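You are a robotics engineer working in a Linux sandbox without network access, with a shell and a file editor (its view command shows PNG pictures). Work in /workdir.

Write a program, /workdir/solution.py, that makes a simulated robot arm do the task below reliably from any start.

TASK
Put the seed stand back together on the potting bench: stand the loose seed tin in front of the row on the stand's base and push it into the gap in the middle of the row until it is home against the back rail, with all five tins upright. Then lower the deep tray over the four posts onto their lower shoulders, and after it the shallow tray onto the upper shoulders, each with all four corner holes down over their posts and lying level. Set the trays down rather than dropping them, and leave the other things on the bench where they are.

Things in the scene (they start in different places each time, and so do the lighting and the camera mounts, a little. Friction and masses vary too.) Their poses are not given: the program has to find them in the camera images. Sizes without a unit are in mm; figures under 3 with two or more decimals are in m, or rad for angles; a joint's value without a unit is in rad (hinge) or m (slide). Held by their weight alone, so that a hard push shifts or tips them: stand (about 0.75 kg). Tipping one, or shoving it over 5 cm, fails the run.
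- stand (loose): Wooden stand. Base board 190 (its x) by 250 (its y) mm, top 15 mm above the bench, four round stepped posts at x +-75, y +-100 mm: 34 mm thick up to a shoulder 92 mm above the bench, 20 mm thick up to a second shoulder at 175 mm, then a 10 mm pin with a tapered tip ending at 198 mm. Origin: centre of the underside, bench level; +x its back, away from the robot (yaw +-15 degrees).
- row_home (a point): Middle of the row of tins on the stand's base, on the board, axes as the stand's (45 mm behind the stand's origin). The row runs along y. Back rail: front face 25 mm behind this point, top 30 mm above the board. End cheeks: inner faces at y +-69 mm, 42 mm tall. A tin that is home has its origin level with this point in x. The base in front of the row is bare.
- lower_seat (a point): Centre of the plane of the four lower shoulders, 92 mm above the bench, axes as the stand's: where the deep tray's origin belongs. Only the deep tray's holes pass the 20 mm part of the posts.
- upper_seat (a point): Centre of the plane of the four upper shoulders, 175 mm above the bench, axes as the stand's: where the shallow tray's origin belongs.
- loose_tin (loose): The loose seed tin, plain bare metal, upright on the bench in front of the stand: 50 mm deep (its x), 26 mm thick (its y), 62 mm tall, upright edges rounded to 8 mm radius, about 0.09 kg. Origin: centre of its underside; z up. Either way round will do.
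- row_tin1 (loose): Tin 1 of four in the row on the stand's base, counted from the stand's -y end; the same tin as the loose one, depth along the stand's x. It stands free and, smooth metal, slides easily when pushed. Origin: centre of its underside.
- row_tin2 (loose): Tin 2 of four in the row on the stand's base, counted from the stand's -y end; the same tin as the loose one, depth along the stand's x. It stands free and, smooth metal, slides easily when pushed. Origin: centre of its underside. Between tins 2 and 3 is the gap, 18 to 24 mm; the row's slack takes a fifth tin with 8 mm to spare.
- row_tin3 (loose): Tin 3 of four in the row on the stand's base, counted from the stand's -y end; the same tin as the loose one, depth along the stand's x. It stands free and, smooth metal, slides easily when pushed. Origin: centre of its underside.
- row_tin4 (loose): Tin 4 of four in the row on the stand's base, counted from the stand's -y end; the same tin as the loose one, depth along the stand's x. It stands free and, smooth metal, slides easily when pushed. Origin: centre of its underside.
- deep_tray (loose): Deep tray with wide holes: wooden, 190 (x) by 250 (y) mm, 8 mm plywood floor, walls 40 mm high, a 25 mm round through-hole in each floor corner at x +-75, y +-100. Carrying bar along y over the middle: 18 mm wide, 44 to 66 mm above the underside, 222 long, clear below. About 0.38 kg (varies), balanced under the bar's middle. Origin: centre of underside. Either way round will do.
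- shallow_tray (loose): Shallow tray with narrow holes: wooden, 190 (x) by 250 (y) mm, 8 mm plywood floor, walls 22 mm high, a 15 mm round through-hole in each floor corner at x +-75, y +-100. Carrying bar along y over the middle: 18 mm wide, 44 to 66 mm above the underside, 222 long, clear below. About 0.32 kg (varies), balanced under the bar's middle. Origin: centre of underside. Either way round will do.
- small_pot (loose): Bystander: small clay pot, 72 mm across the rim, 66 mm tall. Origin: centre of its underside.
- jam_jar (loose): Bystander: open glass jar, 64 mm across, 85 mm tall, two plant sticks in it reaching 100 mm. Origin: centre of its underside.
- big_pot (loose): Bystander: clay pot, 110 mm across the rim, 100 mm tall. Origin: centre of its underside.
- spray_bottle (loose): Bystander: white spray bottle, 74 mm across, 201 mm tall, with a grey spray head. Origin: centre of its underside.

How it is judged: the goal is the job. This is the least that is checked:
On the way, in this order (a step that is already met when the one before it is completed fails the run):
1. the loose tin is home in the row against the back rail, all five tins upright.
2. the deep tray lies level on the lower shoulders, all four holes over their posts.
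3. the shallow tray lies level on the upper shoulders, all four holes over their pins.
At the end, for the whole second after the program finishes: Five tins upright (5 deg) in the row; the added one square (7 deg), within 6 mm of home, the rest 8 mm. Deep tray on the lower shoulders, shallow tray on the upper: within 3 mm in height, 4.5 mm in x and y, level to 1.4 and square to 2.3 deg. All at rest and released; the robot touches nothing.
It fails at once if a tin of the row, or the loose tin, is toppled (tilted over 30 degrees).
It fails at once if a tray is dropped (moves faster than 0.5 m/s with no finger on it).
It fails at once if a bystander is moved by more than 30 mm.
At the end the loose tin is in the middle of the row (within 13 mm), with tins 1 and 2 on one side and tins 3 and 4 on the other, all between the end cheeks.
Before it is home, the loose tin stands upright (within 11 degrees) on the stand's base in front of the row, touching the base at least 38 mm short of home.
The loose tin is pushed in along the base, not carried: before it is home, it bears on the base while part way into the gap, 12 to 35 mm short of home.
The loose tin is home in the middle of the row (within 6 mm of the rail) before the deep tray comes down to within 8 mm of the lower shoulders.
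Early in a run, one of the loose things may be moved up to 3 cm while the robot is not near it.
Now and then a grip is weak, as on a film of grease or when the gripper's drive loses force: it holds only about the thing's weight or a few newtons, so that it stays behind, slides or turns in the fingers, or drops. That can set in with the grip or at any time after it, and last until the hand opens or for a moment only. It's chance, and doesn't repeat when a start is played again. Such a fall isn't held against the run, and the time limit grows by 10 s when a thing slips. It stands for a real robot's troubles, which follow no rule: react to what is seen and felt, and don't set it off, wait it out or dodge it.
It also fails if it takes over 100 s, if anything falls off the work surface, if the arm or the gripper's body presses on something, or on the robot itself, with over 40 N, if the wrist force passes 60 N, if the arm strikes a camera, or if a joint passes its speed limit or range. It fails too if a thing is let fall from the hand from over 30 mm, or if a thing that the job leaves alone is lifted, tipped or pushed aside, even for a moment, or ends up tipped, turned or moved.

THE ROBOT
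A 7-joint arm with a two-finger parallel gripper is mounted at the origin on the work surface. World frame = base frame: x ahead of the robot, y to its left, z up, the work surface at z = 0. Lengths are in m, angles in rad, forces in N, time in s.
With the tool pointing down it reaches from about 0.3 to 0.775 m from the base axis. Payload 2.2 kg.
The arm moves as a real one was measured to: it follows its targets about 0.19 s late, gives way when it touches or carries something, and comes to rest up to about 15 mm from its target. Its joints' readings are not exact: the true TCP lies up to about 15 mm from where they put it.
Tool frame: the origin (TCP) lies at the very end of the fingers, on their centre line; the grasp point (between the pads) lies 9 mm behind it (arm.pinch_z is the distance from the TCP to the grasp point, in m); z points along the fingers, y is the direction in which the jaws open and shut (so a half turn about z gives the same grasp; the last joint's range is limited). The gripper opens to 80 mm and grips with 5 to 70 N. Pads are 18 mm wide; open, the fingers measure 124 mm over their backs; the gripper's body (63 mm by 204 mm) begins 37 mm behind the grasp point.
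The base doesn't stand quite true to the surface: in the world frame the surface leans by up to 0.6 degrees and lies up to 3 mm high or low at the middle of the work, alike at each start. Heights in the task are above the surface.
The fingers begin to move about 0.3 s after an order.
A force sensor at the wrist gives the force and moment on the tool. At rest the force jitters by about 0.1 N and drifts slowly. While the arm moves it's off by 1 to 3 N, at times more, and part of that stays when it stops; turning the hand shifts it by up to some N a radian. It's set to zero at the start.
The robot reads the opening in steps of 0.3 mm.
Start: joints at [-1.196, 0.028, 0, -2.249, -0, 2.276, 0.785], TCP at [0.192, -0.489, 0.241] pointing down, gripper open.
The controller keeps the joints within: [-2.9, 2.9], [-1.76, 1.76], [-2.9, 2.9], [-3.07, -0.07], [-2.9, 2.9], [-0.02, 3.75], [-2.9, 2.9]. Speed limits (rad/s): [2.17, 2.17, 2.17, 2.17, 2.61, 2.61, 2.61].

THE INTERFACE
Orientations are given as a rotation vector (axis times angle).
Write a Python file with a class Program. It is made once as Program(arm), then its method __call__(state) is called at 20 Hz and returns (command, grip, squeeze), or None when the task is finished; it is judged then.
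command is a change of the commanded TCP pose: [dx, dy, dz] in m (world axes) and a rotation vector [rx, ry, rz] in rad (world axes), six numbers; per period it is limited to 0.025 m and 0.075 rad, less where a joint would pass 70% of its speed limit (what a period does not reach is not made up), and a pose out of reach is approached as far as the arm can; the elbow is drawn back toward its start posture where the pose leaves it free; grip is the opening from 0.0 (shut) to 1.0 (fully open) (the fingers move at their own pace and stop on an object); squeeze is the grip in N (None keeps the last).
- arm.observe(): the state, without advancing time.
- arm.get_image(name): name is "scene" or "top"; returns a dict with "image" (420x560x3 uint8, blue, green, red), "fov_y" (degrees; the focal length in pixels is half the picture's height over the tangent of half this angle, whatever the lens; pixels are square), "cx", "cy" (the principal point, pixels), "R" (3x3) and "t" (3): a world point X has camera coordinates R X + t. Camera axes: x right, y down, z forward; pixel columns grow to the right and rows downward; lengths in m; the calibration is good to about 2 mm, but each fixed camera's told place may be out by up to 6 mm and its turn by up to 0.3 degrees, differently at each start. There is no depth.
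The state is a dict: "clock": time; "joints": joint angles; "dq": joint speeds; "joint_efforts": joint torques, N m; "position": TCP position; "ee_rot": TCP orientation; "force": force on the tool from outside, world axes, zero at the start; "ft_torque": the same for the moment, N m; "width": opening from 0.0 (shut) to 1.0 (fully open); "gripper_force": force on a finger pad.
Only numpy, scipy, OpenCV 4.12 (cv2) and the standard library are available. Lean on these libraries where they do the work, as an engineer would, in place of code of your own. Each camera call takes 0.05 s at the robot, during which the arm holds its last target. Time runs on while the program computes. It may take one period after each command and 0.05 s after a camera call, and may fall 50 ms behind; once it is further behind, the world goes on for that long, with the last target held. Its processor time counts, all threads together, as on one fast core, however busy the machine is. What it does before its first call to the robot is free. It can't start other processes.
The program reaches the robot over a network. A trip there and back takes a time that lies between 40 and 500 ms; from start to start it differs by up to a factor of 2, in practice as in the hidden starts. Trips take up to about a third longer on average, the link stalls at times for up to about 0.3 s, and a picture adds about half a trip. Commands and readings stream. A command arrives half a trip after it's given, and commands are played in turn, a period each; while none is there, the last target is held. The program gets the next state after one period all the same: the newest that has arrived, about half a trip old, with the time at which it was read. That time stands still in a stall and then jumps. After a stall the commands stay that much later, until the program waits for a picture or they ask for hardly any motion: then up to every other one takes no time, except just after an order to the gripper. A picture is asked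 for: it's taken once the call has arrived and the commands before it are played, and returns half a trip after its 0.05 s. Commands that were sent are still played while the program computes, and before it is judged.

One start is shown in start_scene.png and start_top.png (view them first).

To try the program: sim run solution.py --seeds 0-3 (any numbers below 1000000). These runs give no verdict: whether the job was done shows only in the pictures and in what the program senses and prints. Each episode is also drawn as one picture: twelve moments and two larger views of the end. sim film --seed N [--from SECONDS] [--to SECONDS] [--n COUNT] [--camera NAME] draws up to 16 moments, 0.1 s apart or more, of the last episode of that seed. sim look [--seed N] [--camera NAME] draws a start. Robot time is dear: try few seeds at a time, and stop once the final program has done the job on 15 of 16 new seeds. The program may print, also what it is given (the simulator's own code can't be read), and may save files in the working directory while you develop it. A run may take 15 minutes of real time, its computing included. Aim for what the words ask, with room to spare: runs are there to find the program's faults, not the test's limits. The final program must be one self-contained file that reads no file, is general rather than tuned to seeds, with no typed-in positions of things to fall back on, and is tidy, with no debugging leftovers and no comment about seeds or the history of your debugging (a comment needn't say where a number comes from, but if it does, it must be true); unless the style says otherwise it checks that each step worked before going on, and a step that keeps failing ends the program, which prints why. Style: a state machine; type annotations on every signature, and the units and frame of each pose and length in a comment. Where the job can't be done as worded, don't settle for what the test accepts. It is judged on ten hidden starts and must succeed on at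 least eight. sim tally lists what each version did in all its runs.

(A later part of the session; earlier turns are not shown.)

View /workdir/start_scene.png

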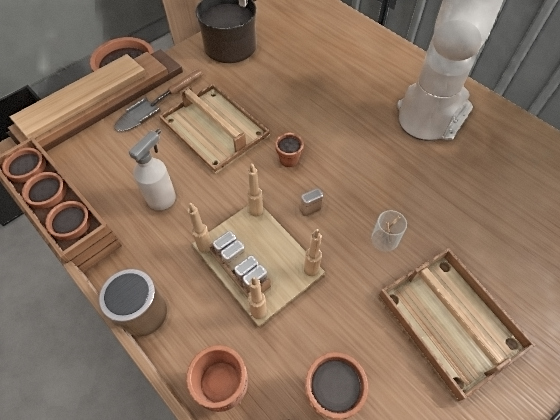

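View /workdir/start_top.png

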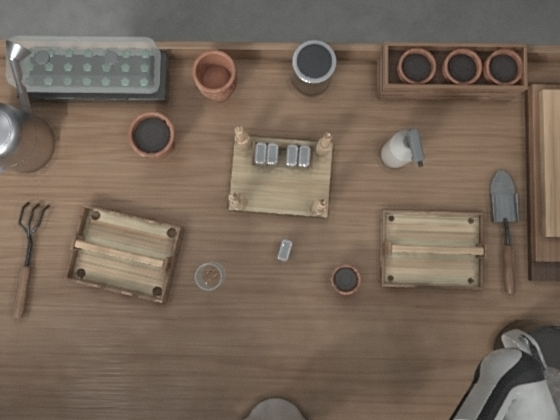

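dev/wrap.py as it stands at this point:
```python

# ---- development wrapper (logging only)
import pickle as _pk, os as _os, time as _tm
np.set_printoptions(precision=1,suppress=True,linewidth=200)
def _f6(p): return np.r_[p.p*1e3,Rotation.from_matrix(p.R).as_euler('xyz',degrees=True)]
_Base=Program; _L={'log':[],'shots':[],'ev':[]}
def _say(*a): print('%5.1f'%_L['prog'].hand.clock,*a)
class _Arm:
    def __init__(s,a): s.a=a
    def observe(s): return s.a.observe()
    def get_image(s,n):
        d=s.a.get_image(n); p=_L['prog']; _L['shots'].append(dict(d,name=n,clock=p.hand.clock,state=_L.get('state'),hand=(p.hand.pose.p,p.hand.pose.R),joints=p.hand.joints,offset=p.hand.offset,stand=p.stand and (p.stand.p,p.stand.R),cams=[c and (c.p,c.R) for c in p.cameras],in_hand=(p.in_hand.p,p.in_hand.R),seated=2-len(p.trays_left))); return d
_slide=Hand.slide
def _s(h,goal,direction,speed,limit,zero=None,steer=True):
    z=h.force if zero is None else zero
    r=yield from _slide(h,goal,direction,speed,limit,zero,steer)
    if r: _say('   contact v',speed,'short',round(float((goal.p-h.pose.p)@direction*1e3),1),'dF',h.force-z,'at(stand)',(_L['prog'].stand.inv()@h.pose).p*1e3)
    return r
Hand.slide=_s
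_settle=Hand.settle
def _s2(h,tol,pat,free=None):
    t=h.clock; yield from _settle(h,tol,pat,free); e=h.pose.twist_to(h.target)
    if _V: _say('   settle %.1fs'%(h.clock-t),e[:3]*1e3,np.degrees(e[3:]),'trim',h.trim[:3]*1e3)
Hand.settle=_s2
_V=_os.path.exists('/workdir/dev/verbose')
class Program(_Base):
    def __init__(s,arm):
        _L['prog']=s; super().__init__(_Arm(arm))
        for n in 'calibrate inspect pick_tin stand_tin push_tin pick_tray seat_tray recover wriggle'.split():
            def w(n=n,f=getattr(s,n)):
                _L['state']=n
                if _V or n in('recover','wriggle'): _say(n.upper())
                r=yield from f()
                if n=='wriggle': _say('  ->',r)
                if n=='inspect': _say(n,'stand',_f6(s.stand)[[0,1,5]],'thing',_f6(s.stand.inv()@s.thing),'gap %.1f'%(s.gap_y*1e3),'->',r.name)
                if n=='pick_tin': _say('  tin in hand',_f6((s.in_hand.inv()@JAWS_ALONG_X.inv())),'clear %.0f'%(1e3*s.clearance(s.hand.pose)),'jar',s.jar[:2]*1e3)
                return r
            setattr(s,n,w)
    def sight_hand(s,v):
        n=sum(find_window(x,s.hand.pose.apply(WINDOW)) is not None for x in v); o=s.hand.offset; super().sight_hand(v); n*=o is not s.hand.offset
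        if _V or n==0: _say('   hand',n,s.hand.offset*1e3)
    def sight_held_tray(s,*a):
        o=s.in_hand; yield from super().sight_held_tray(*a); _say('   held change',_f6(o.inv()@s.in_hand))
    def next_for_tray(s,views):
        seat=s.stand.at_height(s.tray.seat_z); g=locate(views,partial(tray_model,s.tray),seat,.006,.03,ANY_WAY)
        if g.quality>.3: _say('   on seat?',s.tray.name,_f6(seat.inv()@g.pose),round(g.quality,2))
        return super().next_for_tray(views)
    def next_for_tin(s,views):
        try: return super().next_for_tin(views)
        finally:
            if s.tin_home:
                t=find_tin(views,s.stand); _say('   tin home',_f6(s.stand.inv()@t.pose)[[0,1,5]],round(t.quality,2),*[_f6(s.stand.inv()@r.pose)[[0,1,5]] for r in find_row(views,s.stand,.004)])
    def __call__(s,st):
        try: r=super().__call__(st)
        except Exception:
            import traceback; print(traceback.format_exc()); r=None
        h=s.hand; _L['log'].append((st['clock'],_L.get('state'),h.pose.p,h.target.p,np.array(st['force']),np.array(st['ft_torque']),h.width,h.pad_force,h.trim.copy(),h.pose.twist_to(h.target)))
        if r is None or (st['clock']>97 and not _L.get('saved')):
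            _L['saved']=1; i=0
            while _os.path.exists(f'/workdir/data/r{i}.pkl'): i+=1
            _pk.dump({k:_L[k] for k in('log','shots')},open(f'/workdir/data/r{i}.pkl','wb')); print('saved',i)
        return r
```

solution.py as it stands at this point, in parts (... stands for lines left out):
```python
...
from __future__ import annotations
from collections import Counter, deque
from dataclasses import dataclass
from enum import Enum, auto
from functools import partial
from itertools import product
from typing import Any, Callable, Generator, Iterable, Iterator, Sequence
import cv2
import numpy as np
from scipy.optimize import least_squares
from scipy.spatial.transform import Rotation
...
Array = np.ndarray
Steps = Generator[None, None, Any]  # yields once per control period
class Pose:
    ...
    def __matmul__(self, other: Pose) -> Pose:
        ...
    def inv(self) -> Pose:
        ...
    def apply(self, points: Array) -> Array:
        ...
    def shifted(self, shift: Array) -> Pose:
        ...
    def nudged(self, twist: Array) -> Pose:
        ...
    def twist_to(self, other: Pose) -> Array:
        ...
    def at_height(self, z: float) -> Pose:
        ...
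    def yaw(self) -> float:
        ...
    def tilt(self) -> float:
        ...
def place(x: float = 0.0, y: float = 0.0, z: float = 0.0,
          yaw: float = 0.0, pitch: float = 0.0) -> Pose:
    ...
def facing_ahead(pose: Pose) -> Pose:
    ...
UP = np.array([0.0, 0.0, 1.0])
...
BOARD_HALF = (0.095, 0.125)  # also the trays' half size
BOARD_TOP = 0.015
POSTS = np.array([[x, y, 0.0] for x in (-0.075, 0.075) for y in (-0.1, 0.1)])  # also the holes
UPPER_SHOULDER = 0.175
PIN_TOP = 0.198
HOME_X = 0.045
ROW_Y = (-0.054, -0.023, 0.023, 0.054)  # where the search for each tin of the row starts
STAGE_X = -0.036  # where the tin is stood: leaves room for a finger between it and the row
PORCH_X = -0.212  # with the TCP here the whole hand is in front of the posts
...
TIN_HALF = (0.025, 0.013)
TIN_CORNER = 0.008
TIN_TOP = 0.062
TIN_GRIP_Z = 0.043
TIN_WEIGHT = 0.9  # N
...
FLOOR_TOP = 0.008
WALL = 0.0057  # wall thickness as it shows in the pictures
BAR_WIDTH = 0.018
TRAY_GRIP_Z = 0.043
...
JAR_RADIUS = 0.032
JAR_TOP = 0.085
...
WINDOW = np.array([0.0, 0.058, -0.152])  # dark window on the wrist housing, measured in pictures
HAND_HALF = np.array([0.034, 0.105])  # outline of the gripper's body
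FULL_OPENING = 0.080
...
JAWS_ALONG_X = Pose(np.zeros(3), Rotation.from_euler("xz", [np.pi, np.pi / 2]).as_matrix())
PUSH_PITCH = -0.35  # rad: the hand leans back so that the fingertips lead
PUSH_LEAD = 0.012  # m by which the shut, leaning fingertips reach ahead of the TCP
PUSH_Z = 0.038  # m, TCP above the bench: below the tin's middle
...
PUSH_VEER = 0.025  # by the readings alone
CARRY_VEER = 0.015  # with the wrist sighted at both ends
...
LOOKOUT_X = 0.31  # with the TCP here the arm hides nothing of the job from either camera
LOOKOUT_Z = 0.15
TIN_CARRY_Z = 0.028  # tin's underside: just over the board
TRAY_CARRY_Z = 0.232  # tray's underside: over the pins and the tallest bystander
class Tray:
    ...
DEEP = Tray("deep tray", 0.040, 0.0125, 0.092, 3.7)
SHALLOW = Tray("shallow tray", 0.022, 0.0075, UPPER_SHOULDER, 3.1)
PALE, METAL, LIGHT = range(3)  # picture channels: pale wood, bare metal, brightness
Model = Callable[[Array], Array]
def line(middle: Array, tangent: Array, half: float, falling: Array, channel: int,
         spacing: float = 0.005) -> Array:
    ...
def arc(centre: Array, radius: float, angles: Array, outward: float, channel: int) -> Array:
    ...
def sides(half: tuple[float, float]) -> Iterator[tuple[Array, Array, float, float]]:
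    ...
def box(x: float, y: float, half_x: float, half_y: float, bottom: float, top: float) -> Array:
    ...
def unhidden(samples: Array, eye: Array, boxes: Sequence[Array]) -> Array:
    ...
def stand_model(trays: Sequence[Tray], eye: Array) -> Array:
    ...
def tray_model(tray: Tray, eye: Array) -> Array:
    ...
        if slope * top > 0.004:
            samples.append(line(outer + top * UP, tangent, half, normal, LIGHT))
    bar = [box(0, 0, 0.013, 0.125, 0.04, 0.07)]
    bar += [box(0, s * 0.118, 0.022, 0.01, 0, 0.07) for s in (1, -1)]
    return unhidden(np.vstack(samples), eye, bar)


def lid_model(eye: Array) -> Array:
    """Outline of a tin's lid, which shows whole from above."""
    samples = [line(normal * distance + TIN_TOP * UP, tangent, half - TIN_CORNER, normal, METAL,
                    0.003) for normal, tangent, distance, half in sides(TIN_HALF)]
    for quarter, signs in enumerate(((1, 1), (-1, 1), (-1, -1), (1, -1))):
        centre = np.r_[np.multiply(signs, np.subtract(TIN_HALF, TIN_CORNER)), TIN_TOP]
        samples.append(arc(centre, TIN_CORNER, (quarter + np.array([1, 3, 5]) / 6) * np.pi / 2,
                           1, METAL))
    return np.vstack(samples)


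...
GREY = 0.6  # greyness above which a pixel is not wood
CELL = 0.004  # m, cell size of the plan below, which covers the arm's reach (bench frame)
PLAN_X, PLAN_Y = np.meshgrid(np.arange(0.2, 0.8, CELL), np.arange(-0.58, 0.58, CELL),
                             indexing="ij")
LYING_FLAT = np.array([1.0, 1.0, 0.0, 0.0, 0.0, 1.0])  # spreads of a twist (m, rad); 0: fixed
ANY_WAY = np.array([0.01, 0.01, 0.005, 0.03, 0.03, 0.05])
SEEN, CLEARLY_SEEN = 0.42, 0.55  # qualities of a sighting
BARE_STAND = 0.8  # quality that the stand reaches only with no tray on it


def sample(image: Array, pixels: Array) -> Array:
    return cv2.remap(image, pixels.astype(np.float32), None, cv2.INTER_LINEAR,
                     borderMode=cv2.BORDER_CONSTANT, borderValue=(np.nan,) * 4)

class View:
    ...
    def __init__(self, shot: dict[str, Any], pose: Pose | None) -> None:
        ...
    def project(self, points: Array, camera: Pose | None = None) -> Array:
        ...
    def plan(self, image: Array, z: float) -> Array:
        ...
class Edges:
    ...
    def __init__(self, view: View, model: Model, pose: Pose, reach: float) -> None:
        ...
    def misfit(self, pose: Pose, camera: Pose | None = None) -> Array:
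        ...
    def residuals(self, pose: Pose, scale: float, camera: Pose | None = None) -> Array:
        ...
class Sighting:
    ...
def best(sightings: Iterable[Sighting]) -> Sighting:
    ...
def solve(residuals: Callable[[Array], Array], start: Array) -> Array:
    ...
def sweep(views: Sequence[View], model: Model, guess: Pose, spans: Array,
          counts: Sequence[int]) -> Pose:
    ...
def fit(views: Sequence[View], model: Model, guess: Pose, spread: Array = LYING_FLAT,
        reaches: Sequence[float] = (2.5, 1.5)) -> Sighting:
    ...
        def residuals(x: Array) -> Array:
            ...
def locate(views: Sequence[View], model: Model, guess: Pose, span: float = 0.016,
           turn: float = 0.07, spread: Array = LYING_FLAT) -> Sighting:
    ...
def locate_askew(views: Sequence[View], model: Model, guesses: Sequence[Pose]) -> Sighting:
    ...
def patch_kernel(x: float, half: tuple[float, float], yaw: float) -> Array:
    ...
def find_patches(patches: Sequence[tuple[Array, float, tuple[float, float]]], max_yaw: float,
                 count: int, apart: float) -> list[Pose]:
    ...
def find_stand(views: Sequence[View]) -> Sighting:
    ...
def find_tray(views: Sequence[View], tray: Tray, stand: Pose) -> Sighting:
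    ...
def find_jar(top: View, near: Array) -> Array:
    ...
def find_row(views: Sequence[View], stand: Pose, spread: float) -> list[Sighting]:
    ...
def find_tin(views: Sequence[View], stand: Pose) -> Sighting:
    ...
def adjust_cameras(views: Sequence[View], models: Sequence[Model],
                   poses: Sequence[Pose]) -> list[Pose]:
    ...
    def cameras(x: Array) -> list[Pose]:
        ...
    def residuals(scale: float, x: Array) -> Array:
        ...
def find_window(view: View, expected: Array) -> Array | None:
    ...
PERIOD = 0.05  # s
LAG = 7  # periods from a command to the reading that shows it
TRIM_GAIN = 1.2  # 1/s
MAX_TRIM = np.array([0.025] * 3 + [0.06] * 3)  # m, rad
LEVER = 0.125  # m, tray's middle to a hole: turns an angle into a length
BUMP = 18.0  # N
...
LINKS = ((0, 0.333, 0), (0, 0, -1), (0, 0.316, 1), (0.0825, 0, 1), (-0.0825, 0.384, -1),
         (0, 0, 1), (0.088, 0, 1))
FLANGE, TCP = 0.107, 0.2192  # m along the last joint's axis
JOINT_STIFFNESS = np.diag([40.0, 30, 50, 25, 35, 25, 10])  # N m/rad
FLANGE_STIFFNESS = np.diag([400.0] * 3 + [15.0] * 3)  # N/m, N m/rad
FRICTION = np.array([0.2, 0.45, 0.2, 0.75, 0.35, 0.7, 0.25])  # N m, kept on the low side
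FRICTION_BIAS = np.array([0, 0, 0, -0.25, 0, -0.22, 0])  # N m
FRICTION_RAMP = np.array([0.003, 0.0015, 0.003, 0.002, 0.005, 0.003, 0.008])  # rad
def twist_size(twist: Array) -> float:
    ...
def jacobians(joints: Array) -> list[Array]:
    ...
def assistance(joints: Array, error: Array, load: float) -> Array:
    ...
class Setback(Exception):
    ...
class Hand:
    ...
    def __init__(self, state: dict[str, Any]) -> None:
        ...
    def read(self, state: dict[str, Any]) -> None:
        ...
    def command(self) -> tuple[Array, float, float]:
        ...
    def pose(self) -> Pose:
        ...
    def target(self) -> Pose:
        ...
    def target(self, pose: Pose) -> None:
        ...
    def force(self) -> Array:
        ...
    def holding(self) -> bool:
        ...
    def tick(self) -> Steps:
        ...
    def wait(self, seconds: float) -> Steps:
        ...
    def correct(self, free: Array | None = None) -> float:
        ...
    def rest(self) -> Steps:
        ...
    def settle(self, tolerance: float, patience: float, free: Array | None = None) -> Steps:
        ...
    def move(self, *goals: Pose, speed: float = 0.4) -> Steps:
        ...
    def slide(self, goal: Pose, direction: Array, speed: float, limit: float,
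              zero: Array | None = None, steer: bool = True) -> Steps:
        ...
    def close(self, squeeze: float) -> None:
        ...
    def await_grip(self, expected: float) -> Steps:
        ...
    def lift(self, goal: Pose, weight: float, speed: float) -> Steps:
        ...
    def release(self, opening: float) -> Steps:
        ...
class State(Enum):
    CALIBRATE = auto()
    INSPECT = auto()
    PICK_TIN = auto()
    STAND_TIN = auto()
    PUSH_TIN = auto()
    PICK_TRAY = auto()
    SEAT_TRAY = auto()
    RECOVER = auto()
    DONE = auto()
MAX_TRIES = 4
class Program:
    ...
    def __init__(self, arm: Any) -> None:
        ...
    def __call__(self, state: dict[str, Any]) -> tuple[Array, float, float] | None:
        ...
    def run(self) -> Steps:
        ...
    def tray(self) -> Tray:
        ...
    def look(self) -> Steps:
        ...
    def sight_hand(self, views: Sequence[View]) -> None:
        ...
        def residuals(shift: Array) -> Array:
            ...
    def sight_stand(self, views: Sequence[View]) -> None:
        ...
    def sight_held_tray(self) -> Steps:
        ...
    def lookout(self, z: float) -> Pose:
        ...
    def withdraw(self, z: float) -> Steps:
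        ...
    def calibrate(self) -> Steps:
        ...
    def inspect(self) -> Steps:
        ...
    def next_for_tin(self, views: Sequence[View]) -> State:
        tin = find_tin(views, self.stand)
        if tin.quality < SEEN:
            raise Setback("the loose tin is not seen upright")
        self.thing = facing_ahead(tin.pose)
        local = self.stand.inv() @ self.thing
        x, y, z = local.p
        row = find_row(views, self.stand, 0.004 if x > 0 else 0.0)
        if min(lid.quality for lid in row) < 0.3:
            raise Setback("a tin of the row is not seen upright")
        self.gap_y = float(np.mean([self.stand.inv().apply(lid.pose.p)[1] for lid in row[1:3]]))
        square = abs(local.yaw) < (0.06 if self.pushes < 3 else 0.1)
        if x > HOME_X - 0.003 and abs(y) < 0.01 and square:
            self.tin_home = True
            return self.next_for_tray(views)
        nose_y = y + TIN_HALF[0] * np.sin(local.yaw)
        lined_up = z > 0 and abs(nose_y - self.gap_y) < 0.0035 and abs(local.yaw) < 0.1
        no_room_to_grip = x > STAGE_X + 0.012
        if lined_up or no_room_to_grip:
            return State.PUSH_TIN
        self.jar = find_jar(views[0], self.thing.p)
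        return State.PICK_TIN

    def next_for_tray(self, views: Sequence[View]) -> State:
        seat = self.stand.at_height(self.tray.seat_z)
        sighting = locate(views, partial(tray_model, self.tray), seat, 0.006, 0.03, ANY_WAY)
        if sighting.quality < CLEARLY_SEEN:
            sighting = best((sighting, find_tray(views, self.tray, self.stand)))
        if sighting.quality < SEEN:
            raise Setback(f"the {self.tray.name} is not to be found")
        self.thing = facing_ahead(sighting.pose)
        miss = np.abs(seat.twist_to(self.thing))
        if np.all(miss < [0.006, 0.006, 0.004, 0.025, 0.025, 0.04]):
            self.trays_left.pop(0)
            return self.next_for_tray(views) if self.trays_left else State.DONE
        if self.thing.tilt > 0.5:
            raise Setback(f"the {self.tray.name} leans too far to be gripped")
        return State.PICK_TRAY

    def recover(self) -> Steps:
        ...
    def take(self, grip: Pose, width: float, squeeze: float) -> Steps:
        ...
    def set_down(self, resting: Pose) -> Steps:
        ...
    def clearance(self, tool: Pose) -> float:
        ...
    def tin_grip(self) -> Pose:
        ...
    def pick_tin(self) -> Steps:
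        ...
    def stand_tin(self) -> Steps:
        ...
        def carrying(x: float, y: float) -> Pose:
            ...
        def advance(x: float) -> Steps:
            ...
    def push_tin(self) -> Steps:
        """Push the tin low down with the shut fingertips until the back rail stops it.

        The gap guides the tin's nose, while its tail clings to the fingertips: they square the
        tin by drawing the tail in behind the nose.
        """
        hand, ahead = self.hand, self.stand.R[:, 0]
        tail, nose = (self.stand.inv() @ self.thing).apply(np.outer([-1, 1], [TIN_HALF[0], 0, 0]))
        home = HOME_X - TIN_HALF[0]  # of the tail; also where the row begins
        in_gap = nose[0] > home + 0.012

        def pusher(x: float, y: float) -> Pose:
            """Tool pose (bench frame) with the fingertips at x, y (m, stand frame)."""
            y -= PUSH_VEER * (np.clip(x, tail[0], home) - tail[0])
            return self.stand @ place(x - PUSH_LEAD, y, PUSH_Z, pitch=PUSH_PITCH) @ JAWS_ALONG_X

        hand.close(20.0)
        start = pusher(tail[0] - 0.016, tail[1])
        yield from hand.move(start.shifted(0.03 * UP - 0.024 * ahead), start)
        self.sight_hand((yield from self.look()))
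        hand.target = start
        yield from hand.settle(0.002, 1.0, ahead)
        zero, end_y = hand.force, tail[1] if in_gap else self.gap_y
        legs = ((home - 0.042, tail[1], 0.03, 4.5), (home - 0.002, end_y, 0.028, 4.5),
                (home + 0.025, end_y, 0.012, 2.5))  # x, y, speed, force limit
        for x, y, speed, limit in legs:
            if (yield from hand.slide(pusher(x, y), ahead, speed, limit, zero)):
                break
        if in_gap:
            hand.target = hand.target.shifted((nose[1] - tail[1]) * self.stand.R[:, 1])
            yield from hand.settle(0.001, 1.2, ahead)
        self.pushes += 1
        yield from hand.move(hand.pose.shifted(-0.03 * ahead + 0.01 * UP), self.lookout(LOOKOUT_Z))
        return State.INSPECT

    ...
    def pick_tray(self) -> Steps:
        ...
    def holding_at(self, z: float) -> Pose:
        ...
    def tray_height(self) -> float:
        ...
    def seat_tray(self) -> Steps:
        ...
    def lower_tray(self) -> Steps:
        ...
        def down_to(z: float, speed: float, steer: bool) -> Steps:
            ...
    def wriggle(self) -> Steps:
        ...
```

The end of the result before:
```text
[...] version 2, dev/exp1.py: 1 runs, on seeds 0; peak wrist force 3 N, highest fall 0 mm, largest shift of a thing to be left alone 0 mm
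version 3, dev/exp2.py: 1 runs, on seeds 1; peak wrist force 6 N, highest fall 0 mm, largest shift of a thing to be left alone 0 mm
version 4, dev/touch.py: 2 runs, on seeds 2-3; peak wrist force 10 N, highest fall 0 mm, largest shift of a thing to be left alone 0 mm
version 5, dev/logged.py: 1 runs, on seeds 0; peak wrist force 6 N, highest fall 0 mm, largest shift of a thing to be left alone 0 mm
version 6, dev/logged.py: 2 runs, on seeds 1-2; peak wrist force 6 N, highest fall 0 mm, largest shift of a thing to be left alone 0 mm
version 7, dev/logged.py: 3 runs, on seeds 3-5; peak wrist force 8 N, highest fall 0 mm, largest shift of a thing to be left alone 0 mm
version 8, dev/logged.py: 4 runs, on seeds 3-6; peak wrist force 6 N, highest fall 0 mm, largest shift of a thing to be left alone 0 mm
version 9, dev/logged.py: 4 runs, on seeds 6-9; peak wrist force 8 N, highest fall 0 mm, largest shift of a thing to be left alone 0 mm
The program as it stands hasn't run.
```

```bash
cd /workdir && cat -n solution.py | sed -n 815,842p; cat -n solution.py | sed -n '1098,$p'
```

```text
   815	            except Setback as setback:
   816	                trouble = str(setback)
   817	                print(f"{self.hand.clock:.1f} s, {state.name}: {trouble}.")
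   818	                state = state if state is State.CALIBRATE else State.RECOVER
   819	            else:
   820	                if step[0] in (State.INSPECT, State.RECOVER):
   821	                    tries[step] = 0
   822	        print(f"Done after {self.hand.clock:.1f} s: tin home, both trays seated.")
   823	
   824	    @property
   825	    def tray(self) -> Tray:
   826	        """The tray whose turn it is."""
   827	        return self.trays_left[0]
   828	
   829	    # -- looking
   830	
   831	    def look(self) -> Steps:
   832	        """Let the arm come to rest; returns the top and the scene view."""
   833	        yield from self.hand.rest()
   834	        shots = [self.arm.get_image(name) for name in ("top", "scene")]
   835	        self.hand.read(self.arm.observe())
   836	        self.hand.history.extend([self.hand.reference] * LAG)
   837	        return [View(shot, camera) for shot, camera in zip(shots, self.cameras)]
   838	
   839	    def sight_hand(self, views: Sequence[View]) -> None:
   840	        """Update the shift between arm and bench frame from where the wrist's window shows."""
   841	        expected = self.hand.pose.apply(WINDOW)
   842	        spread = 0.003 if self.hand_sighted else 0.012  # m
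  1098	    # -- the trays
  1099	
  1100	    def pick_tray(self) -> Steps:
  1101	        hand, model = self.hand, partial(tray_model, self.tray)
  1102	        grip = place(z=TRAY_GRIP_Z) @ JAWS_ALONG_X
  1103	        over = self.thing @ place(z=0.085) @ grip
  1104	        on_bench = self.thing.p[2] < 0.005
  1105	        hand.opening = 0.064
  1106	        yield from hand.move(*([] if on_bench else [self.lookout(max(over.p[2], 0.24))]), over)
  1107	        views = yield from self.look()
  1108	        self.sight_hand(views)
  1109	        sighting = locate(views, model, self.thing, spread=LYING_FLAT if on_bench else ANY_WAY)
  1110	        if sighting.quality < 0.35:
  1111	            raise Setback(f"the {self.tray.name} is no longer where it was seen")
  1112	        self.thing = sighting.pose
  1113	        yield from self.take(grip, BAR_WIDTH, 65.0)
  1114	        return State.SEAT_TRAY
  1115	
  1116	    def holding_at(self, z: float) -> Pose:
  1117	        """Tool pose (bench frame) that holds the tray over the posts with its underside at z."""
  1118	        return self.stand.at_height(z) @ self.in_hand.inv()
  1119	
  1120	    def tray_height(self) -> float:
  1121	        """Of the held tray's underside, m, bench frame."""
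  1122	        return float((self.hand.pose @ self.in_hand).p[2])
  1123	
  1124	    def seat_tray(self) -> Steps:
  1125	        """Carry the tray over the posts, line it up by sight and lower it by feel."""
  1126	        hand = self.hand
  1127	        carry_z = TRAY_CARRY_Z + BOARD_HALF[1] * np.sin(self.thing.tilt)
  1128	        raised = self.thing.at_height(carry_z) @ self.in_hand.inv()
  1129	        yield from hand.lift(raised, self.tray.weight, 0.25)
  1130	        self.way_back = [raised]
  1131	        yield from hand.move(self.holding_at(TRAY_CARRY_Z), speed=0.35)
  1132	        self.way_back.append(hand.target)
  1133	        for _ in range(2):
  1134	            yield from self.sight_held_tray()
  1135	            if (yield from self.lower_tray()):
  1136	                yield from hand.release(0.05)
  1137	                yield from self.withdraw(self.tray.seat_z + 0.095)
  1138	                return State.INSPECT
  1139	            yield from hand.move(self.holding_at(TRAY_CARRY_Z))
  1140	        raise Setback(f"the {self.tray.name} does not go over the posts")
  1141	
  1142	    def lower_tray(self) -> Steps:
  1143	        """Returns whether the tray has come to bear on its own shoulders."""
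  1144	        hand, seat_z = self.hand, self.tray.seat_z
  1145	        zero, limit = hand.force, self.tray.weight + 1.5
  1146	
  1147	        def down_to(z: float, speed: float, steer: bool) -> Steps:
  1148	            return hand.slide(self.holding_at(z), -UP, speed, limit, zero, steer)
  1149	
  1150	        yield from down_to(PIN_TOP + 0.006, 0.03, True)
  1151	        yield from hand.settle(0.0012, 2.0, UP)
  1152	        blocked = yield from down_to(UPPER_SHOULDER - 0.006, 0.025, True)
  1153	        for _ in range(3):
  1154	            blocked = (blocked or (yield from down_to(seat_z + 0.005, 0.06, False))
  1155	                       or (yield from down_to(seat_z - 0.035, 0.022, False)))
  1156	            if self.tray_height() > seat_z + 0.005:
  1157	                hand.target = hand.pose
  1158	                yield from self.sight_held_tray()
  1159	            if self.tray_height() < seat_z + 0.005:
  1160	                return True
  1161	            if not (yield from self.wriggle()):
  1162	                break
  1163	            blocked = False
  1164	        return False
  1165	
  1166	    def wriggle(self) -> Steps:
  1167	        """Circle the tray lightly on the pins or shoulders it rests on; returns whether it sank."""
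  1168	        hand, height = self.hand, self.tray_height()
  1169	        centre = self.holding_at(height - 0.008)
  1170	        for time in np.arange(0, 4.0, PERIOD):
  1171	            size, angle = min(1.0, time / 3), 2 * np.pi * time / 1.1
  1172	            twist = size * np.array([0.008 * np.cos(angle), 0.008 * np.sin(angle), 0,
  1173	                                     0, 0, 0.025 * np.sin(0.6 * angle)])
  1174	            hand.target = centre.nudged(twist)
  1175	            yield from hand.tick()
  1176	            if self.tray_height() < height - 0.004:
  1177	                hand.target = self.holding_at(height - 0.008)
  1178	                return True
  1179	        return False
```

```bash
cd /workdir && cat > dev/t17.py <<'E'
exec(open('dev/ld.py').read())
def post_boxes(seat_z):
    b=[]
    for x,y,_ in POSTS:
        if seat_z<UPPER_SHOULDER: b.append(box(x,y,0.012,0.012,0,UPPER_SHOULDER-seat_z))
        b.append(box(x,y,0.008,0.008,0,PIN_TOP-seat_z))
    return b
def seated(tray,eye): return unhidden(tray_model(tray,eye),eye,post_boxes(tray.seat_z))
def seated2(tray,eye):
    s=tray_model(tray,eye); s=s[np.min(np.linalg.norm(s[:,None,:2]-POSTS[:,:2],axis=2),axis=1)>0.0125]
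    return unhidden(s,eye,post_boxes(tray.seat_z))
for i in (0,1,2,4,10,11,12,13):
    for b,vs in looks(i):
        if b['state']!='inspect' or b['clock']<15: continue
        st=Pose(*b['stand']); out=[]
        for tray in (DEEP,SHALLOW):
            seat=st.at_height(tray.seat_z)
            for m in (tray_model,seated,seated2):
                g=locate(vs,partial(m,tray),seat,.006,.03,ANY_WAY); out.append('%.2f'%g.quality+(str(f6(seat.inv()@g.pose)) if g.quality>.4 and m is not seated else ''))
            out.append('|')
        print(i,'%.0f'%b['clock'],*out)
E
python3 dev/t17.py
```

```text
0 18 0.11 0.08 0.09 | 0.13 0.07 0.07 |
0 31 0.11 0.07 0.09 | 0.13 0.08 0.08 |
0 52 0.60[ 1.4 -1.3 -0.2 -0.2  0.1 -0.1] 0.91 0.92[ 1.3 -1.2  0.1 -0.3 -0.2 -0.1] | 0.12 0.12 0.12 |
0 63 0.60[ 2.1 -3.2 -0.1 -0.2  0.1  0. ] 0.91 0.91[ 2.  -3.2  0.2 -0.3 -0.2  0.1] | 0.15 0.12 0.12 |
0 83 0.09 0.07 0.07 | 0.82[-1.8 -2.1 -0.5 -0.1  0.   0.5] 0.88 0.88[-2.  -2.4 -0.9 -0.2 -0.4  0.6] |
1 18 0.18 0.09 0.13 | 0.11 0.09 0.09 |
1 28 0.18 0.10 0.08 | 0.13 0.10 0.10 |
1 35 0.18 0.09 0.08 | 0.09 0.11 0.11 |
1 54 0.66[-0.6 -1.9 -0.6  0.1  0.6 -0.3] 0.81 0.80[-0.6 -2.  -0.6 -0.   0.6 -0.3] | 0.10 0.10 0.10 |
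1 69 0.14 0.07 0.07 | 0.70[-1.4 -0.8 -1.  -0.1  0.3 -0.1] 0.71 0.71[-1.5 -1.5 -1.9 -0.2  0.4 -0.2] |
2 26 0.15 0.12 0.10 | 0.11 0.09 0.09 |
2 36 0.15 0.11 0.10 | 0.09 0.08 0.08 |
2 43 0.16 0.11 0.10 | 0.10 0.09 0.09 |
2 50 0.14 0.11 0.10 | 0.10 0.08 0.08 |
2 57 0.14 0.12 0.11 | 0.10 0.08 0.08 |
2 75 0.58[-1.3 -0.8 -1.1 -0.8  0.4 -0.6] 0.74 0.72[-1.3  3.3 -1.1 -1.1  0.4 -0.5] | 0.08 0.13 0.13 |
2 91 0.26 0.31 0.30 | 0.76[-0.3 -4.1 -0.8 -0.2  0.1 -0.4] 0.89 0.89[-0.3 -4.4 -0.8 -0.1  0.1 -0.4] |
4 18 0.10 0.10 0.09 | 0.08 0.07 0.07 |
4 30 0.09 0.10 0.09 | 0.08 0.06 0.06 |
4 41 0.16 0.09 0.11 | 0.12 0.07 0.07 |
4 50 0.10 0.12 0.10 | 0.13 0.07 0.07 |
4 80 0.52[-0.2 -2.4  0.6  0.3 -0.6 -0.4] 0.78 0.78[-0.2 -2.2  0.7 -0.1 -0.7 -0.3] | 0.11 0.14 0.14 |
10 18 0.15 0.09 0.07 | 0.14 0.08 0.08 |
10 29 0.15 0.25 0.25 | 0.11 0.09 0.09 |
10 48 0.58[-0.7 -1.9 -0.8 -0.3  0.2 -0.6] 0.76 0.75[-0.7 -1.8 -0.6 -0.3  0.2 -0.6] | 0.22 0.27 0.27 |
10 64 0.26 0.29 0.29 | 0.74[ 0.4 -1.6 -0.3 -0.3  0.2 -0.2] 0.81 0.81[ 0.4 -1.4  0.1 -0.3  0.  -0.1] |
11 19 0.13 0.06 0.07 | 0.08 0.02 0.02 |
11 29 0.14 0.06 0.07 | 0.08 0.03 0.03 |
11 48 0.49[ 0.2 -2.2 -1.  -0.2 -0.2 -0.4] 0.68 0.68[ 0.2 -1.8 -0.2 -0.3 -0.4 -0.3] | 0.07 0.10 0.10 |
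11 67 0.12 0.16 0.17 | 0.73[ 2.2 -0.3 -0.5 -0.2  0.2 -0.2] 0.83 0.83[ 1.8 -0.4 -0.9 -0.3 -0.3  0. ] |
12 18 0.14 0.11 0.10 | 0.13 0.04 0.04 |
12 29 0.20 0.27 0.28 | 0.08 0.06 0.06 |
12 38 0.12 0.11 0.09 | 0.12 0.05 0.05 |
12 56 0.50[ 0.3 -2.7  0.8 -0.  -0.2 -0.4] 0.60 0.60[ 0.3 -2.2  1.2 -0.2 -0.1 -0.3] | 0.10 0.11 0.11 |
12 74 0.15 0.14 0.14 | 0.76[ 0.8 -1.9  0.9 -0.4 -0.2 -0.1] 0.84 0.84[ 0.8 -1.9  1.  -0.4 -0.3 -0.1] |
13 27 0.15 0.08 0.10 | 0.14 0.08 0.08 |
13 37 0.16 0.07 0.10 | 0.14 0.09 0.09 |
13 49 0.15 0.07 0.12 | 0.14 0.08 0.08 |
13 67 0.59[-1.3 -2.2 -0.1 -0.2 -0.1 -0.3] 0.82 0.82[-1.1 -2.   0.4 -0.2  0.2 -0.4] | 0.15 0.19 0.19 |
13 84 0.10 0.23 0.22 | 0.69[ 1.1 -1.2 -0.1 -0.3  0.3 -0.2] 0.77 0.77[ 0.6 -1.7 -1.1 -0.4 -0.2 -0.2] |
```

```bash
cd /workdir && python3 - <<'E'
s=open('solution.py').read()
def rep(a,b):
    global s
    assert s.count(a)==1,a
    s=s.replace(a,b)
rep('''def lid_model(eye''','''def seated_model(tray: Tray, eye: Array) -> Array:
    """A tray on its seat, partly hidden by the posts that stand up through it."""
    posts = [box(x, y, half, half, 0, top - tray.seat_z) for x, y, _ in POSTS
             for half, top in ((0.012, UPPER_SHOULDER), (0.008, PIN_TOP))]
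    return unhidden(tray_model(tray, eye), eye, posts)


def lid_model(eye''')
rep("sighting = locate(views, partial(tray_model, self.tray), seat, 0.006, 0.03, ANY_WAY)","sighting = locate(views, partial(seated_model, self.tray), seat, 0.006, 0.03, ANY_WAY)")
rep("(home + 0.025, end_y, 0.012, 2.5))","(home + 0.017, end_y, 0.012, 2.5))")
open('solution.py','w').write(s)
w=open('dev/wrap.py').read()
w=w.replace("g=locate(views,partial(tray_model,s.tray),seat","g=locate(views,partial(seated_model,s.tray),seat")
open('dev/wrap.py','w').write(w)
E
cat dev/probe.py dev/tinonly.py
cat > dev/inject.py <<'E'

# ---- dev: trays only, with a false in-hand offset so that they land on the pins
_P2=Program
class Program(_P2):
    def __init__(s,arm):
        super().__init__(arm); s.n={}
    def next_for_tin(s,views):
        s.tin_home=True; return s.next_for_tray(views)
    def sight_held_tray(s):
        yield from super().sight_held_tray()
        k=s.n[s.tray.name]=s.n.get(s.tray.name,0)+1
        err={'deep tray':{1:(.006,.006),2:(.004,.003)},'shallow tray':{1:(-.005,.006),2:(-.004,.004)}}[s.tray.name].get(k)
        if err: s.in_hand=s.in_hand@place(*err); _say('   injected',err)
E
cat solution.py dev/wrap.py dev/inject.py > dev/logged.py; sim run dev/logged.py --seeds 10
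```

```text

_P=Program
class Program(_P):
    def lower_tray(s):
        r=yield from super().lower_tray()
        if r:
            h=s.hand; z=s.tray.seat_z+(.06 if s.tray is DEEP else .004); c=s.holding_at(z)
            yield from h.move(c,speed=.1); yield from h.rest(); yield from h.settle(.001,1); out=[]
            for ax in (0,1):
                for sg in(1,-1):
                    d=s.stand.R[:,ax]*sg; zero=h.force; h.target=c
                    yield from h.slide(c.shifted(d*.012),d,.008,1.5,zero); out.append((s.stand.inv()@h.pose@s.in_hand).p[ax]*1e3)
                    yield from h.move(c); yield from h.wait(.3)
            o=np.array(out); _say('PROBE',o,'centre',o.reshape(2,2).mean(1))
            yield from h.slide(s.holding_at(s.tray.seat_z+.005),-UP,.06,s.tray.weight+1.5,steer=False)
            yield from h.slide(s.holding_at(s.tray.seat_z-.03),-UP,.02,s.tray.weight+1.5,steer=False)
        return r

_P=Program
class Program(_P):
    def next_for_tray(s,views): return State.DONE
    def sight_hand(s,v):
        super().sight_hand(v); _say('      off',_L['state'],s.hand.offset*1e3,'q3 %.2f'%s.hand.joints[2])
seed 10: ran (53.58 s, 1.32 s of it while the program computed)
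  peaks (forces smoothed over 0.04 s; joint_speed as a share of its limit): {'wrist_N': 12.9, 'joint_speed': 0.62}
  printed:
      5.1 inspect stand [658.4 -25.7 -10.2] thing [-259.5  337.3    0.     0.     0.    14.3] gap 0.0 -> PICK_TRAY
     15.2    held change [-1.7  7.8 -0.6  0.8 -0.4  0.3]
     15.2    injected (0.006, 0.006)
     19.3    contact v 0.06 short 78.0 dF [-2.2  0.4  6.6] at(stand) [ -3.  -13.1 218.8]
     20.0    held change [-6.6 -7.   0.8 -0.2 -0.5 -0.3]
     20.0    injected (0.004, 0.003)
     20.0 WRIGGLE
     20.7   -> True
     23.0    contact v 0.022 short 35.8 dF [-1.1  0.8  5.3] at(stand) [  1.3  -8.7 135.8]
     26.4    on seat? deep tray [-1.3 -2.7 -0.  -0.3 -0.5  0.1] 0.75
     26.4 inspect stand [658.4 -25.7 -10.2] thing [-167.5 -348.6    0.     0.     0.    -0. ] gap 0.0 -> PICK_TRAY
     36.5    held change [-3.   2.5 -0.6  0.1  0.5  0.4]
     36.5    injected (-0.005, 0.006)
     38.6    contact v 0.025 short 30.4 dF [-2.   0.3  5.2] at(stand) [  8.3  -9.2 244.1]
     39.3    held change [ 4.8 -6.8 -0.3 -0.1  0.5 -0.1]
     39.3    injected (-0.004, 0.004)
     39.3 WRIGGLE
     43.3   -> False
     44.8    held change [ 5.4 -2.3  2.6  0.1 -0.2  0.1]
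     48.7    contact v 0.022 short 38.9 dF [-1.4  0.1  4.9] at(stand) [  1.6  -3.4 221.3]
     52.1    on seat? shallow tray [-1.2 -2.   0.5 -0.3 -0.3 -0.1] 0.83
     52.1 inspect stand [658.4 -25.7 -10.2] thing [ -1.2  -2.  175.5  -0.3  -0.3  -0.1] gap 0.0 -> DONE
    Done after 52.1 s: tin home, both trays seated.
    saved 14
seed 10 drawn, picture: /workdir/pics/film_31_10.png
1 run
```

```bash
cd /workdir && cat > dev/inject2.py <<'E'

# ---- dev: trays only; the first try leaves the tray lying on the pin tops
_P2=Program
class Program(_P2):
    def __init__(s,arm):
        super().__init__(arm); s.n={}
    def next_for_tin(s,views):
        s.tin_home=True; return s.next_for_tray(views)
    def lower_tray(s):
        k=s.n[s.tray.name]=s.n.get(s.tray.name,0)+1
        if k>1: return (yield from super().lower_tray())
        h=s.hand; err=place(.013,.012,yaw=.03) if s.tray is DEEP else place(.0,.0,yaw=.075)
        yield from h.move(s.stand.at_height(.22)@err@s.in_hand.inv()); yield from h.rest()
        yield from s.set_down(s.stand.at_height(PIN_TOP)@err@s.in_hand.inv())
        h.opening=.064
        yield from h.wait(3)
E
cat solution.py dev/wrap.py dev/inject2.py > dev/logged.py; sim run dev/logged.py --seeds 11
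```

```text
seed 11: ran (66.12 s, 1.97 s of it while the program computed)
  peaks (forces smoothed over 0.04 s; joint_speed as a share of its limit): {'wrist_N': 5.48, 'joint_speed': 0.55}
  printed:
      4.8 inspect stand [620.9  -2.7 -13.4] thing [-256.8  312.4    0.     0.     0.    25.6] gap 0.0 -> PICK_TRAY
     14.0    held change [-1.6  9.3 -1.5  1.  -0.4  0.6]
     16.6    contact v 0.02 short 17.1 dF [-1.6 -0.2  5.1] at(stand) [ 16.    3.7 241.3]
    17.1 s, SEAT_TRAY: it slipped out of the fingers.
     17.1 RECOVER
     20.0 inspect stand [620.9  -2.7 -13.4] thing [ 15.   12.2 197.2  -0.1  -0.5   1.6] gap 0.0 -> PICK_TRAY
     27.2    held change [-3.3 -0.3 -0.1 -0.4  0.1  0.3]
     32.5    contact v 0.022 short 34.0 dF [-1.7 -0.   5.8] at(stand) [  4.5   0.  134.4]
     35.6    on seat? deep tray [ 0.9 -1.5 -0.  -0.2 -0.2 -0.4] 0.84
     35.6 inspect stand [620.9  -2.7 -13.4] thing [ -43.6 -399.4    0.     0.     0.     4.6] gap 0.0 -> PICK_TRAY
     45.5    held change [-6.4 -0.8 -1.7 -0.4  0.7  0.3]
     47.9    contact v 0.02 short 16.6 dF [-1.4  0.3  4.6] at(stand) [  7.   -0.4 242.9]
    48.5 s, SEAT_TRAY: it slipped out of the fingers.
     48.5 RECOVER
     51.5    on seat? shallow tray [-6.   0.7 -1.3  1.1 -0.6  3.6] 0.48
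     51.5 inspect stand [620.9  -2.7 -13.4] thing [  2.   -0.1 196.5  -0.1   0.1   3.9] gap 0.0 -> PICK_TRAY
     58.2    held change [-3.6 -0.3 -0.5 -0.4 -0.   0.1]
     61.4    contact v 0.022 short 34.2 dF [-1.3 -0.2  5. ] at(stand) [  4.6  -0.6 217. ]
     64.7    on seat? shallow tray [ 1.1 -1.  -1.1 -0.3 -0.1 -0.2] 0.9
     64.7 inspect stand [620.9  -2.7 -13.4] thing [  1.1  -1.  173.9  -0.3  -0.1  -0.2] gap 0.0 -> DONE
    Done after 64.7 s: tin home, both trays seated.
    saved 15
seed 11 drawn, picture: /workdir/pics/film_32_11.png
1 run
```

```bash
cd /workdir && python3 - <<'E'
s=open('solution.py').read()
def rep(a,b):
    global s
    assert s.count(a)==1,a
    s=s.replace(a,b)
rep('''        if sighting.quality < CLEARLY_SEEN:
            sighting = best((sighting, find_tray(views, self.tray, self.stand)))''','''        if sighting.quality < ON_SEAT:
            sighting = best((sighting, find_tray(views, self.tray, self.stand)))''')
rep('''BARE_STAND = 0.8  #''','''ON_SEAT = 0.65  # quality of a seated tray above which it is not looked for elsewhere
BARE_STAND = 0.8  #''')
rep('''            self.tin_home = True
''','''            self.report("the tin is home", self.stand @ place(HOME_X, y, BOARD_TOP))
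            self.tin_home = True
''')
rep('''            self.trays_left.pop(0)
''','''            self.report(f"the {self.tray.name} is seated", seat)
            self.trays_left.pop(0)
''')
rep('''    # -- looking
''','''    def report(self, result: str, goal: Pose) -> None:
        """Print a result, with how far the thing is seen to be from its goal (bench frame)."""
        miss = goal.inv() @ self.thing
        print(f"{self.hand.clock:.1f} s: {result}; off by {np.round(1000 * miss.p, 1)} mm, "
              f"turned {np.degrees(miss.yaw):.1f} deg, tilted {np.degrees(miss.tilt):.1f} deg.")

    # -- looking
''')
rep('''print(f"Done after {self.hand.clock:.1f} s: tin home, both trays seated.")''','''print("The stand is back together.")''')
open('solution.py','w').write(s)
E
python3 - <<'E'
import ast,re
s=open('/workdir/solution.py').read(); t=ast.parse(s)
print('long',[i+1 for i,l in enumerate(s.split('\n')) if len(l)>100])
names=set()
for n in ast.walk(t):
    if isinstance(n,(ast.FunctionDef,ast.ClassDef)): names.add(n.name)
    if isinstance(n,ast.FunctionDef):
        if n.returns is None or any(a.annotation is None and a.arg!='self' for a in n.args.args): print('unannotated',n.name)
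    if isinstance(n,ast.Name) and isinstance(n.ctx,ast.Store): names.add(n.id)
    if isinstance(n,ast.Attribute) and isinstance(n.ctx,ast.Store): names.add(n.attr)
    if isinstance(n,ast.alias): names.add(n.asname or n.name)
print('once',[n for n in names if len(re.findall(r'\b'+n+r'\b',s))<2])
E
sim run solution.py --seeds 100-103
```

```text
long [741, 1011]
once ['__call__', 'annotations', 'Program', '__matmul__']
seed 100: ran (66.82 s, 1.4 s of it while the program computed)
  peaks (forces smoothed over 0.04 s; joint_speed as a share of its limit): {'wrist_N': 8.39, 'joint_speed': 0.59}
  printed:
    29.1 s: the tin is home; off by [-0.1 -0.   0. ] mm, turned -2.1 deg, tilted 0.0 deg.
    48.4 s: the deep tray is seated; off by [ 1.3 -0.8 -0.3] mm, turned -0.4 deg, tilted 0.5 deg.
    65.5 s: the shallow tray is seated; off by [ 1.  -0.9 -0.5] mm, turned 0.1 deg, tilted 0.7 deg.
    The stand is back together.
seed 101: ran (22.69 s, 1.35 s of it while the program computed)
  peaks (forces smoothed over 0.04 s; joint_speed as a share of its limit): {'wrist_N': 5.63, 'joint_speed': 0.52}
  printed:
    13.3 s, INSPECT: the loose tin is not seen upright.
    16.3 s, INSPECT: the loose tin is not seen upright.
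    18.2 s, INSPECT: the loose tin is not seen upright.
    20.3 s, INSPECT: the loose tin is not seen upright.
    Giving up: INSPECT keeps failing; last trouble: the loose tin is not seen upright.
seed 102: ran (23.94 s, 1.57 s of it while the program computed)
  peaks (forces smoothed over 0.04 s; joint_speed as a share of its limit): {'wrist_N': 1.85, 'joint_speed': 0.34}
  printed:
    7.0 s, PICK_TIN: the tin is no longer where it was seen.
    11.4 s, PICK_TIN: the tin is no longer where it was seen.
    15.7 s, PICK_TIN: the tin is no longer where it was seen.
    20.0 s, PICK_TIN: the tin is no longer where it was seen.
    Giving up: PICK_TIN keeps failing; last trouble: the tin is no longer where it was seen.
seed 103: ran (74.47 s, 1.75 s of it while the program computed)
  peaks (forces smoothed over 0.04 s; joint_speed as a share of its limit): {'wrist_N': 7.23, 'joint_speed': 0.61}
  printed:
    38.6 s: the tin is home; off by [-0.5 -0.   0. ] mm, turned 2.4 deg, tilted 0.0 deg.
    57.9 s: the deep tray is seated; off by [-1.  -2.  -0.4] mm, turned -0.4 deg, tilted 0.4 deg.
    73.1 s: the shallow tray is seated; off by [ 0.9 -1.7 -0.1] mm, turned -0.1 deg, tilted 0.4 deg.
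    The stand is back together.
seed 100 drawn, picture: /workdir/pics/film_36_100.png
seed 101 drawn, picture: /workdir/pics/film_36_101.png
seed 102 drawn, picture: /workdir/pics/film_36_102.png
seed 103 drawn, picture: /workdir/pics/film_36_103.png
4 run
```

View /workdir/pics/film_36_101.png

View /workdir/pics/film_36_102.png

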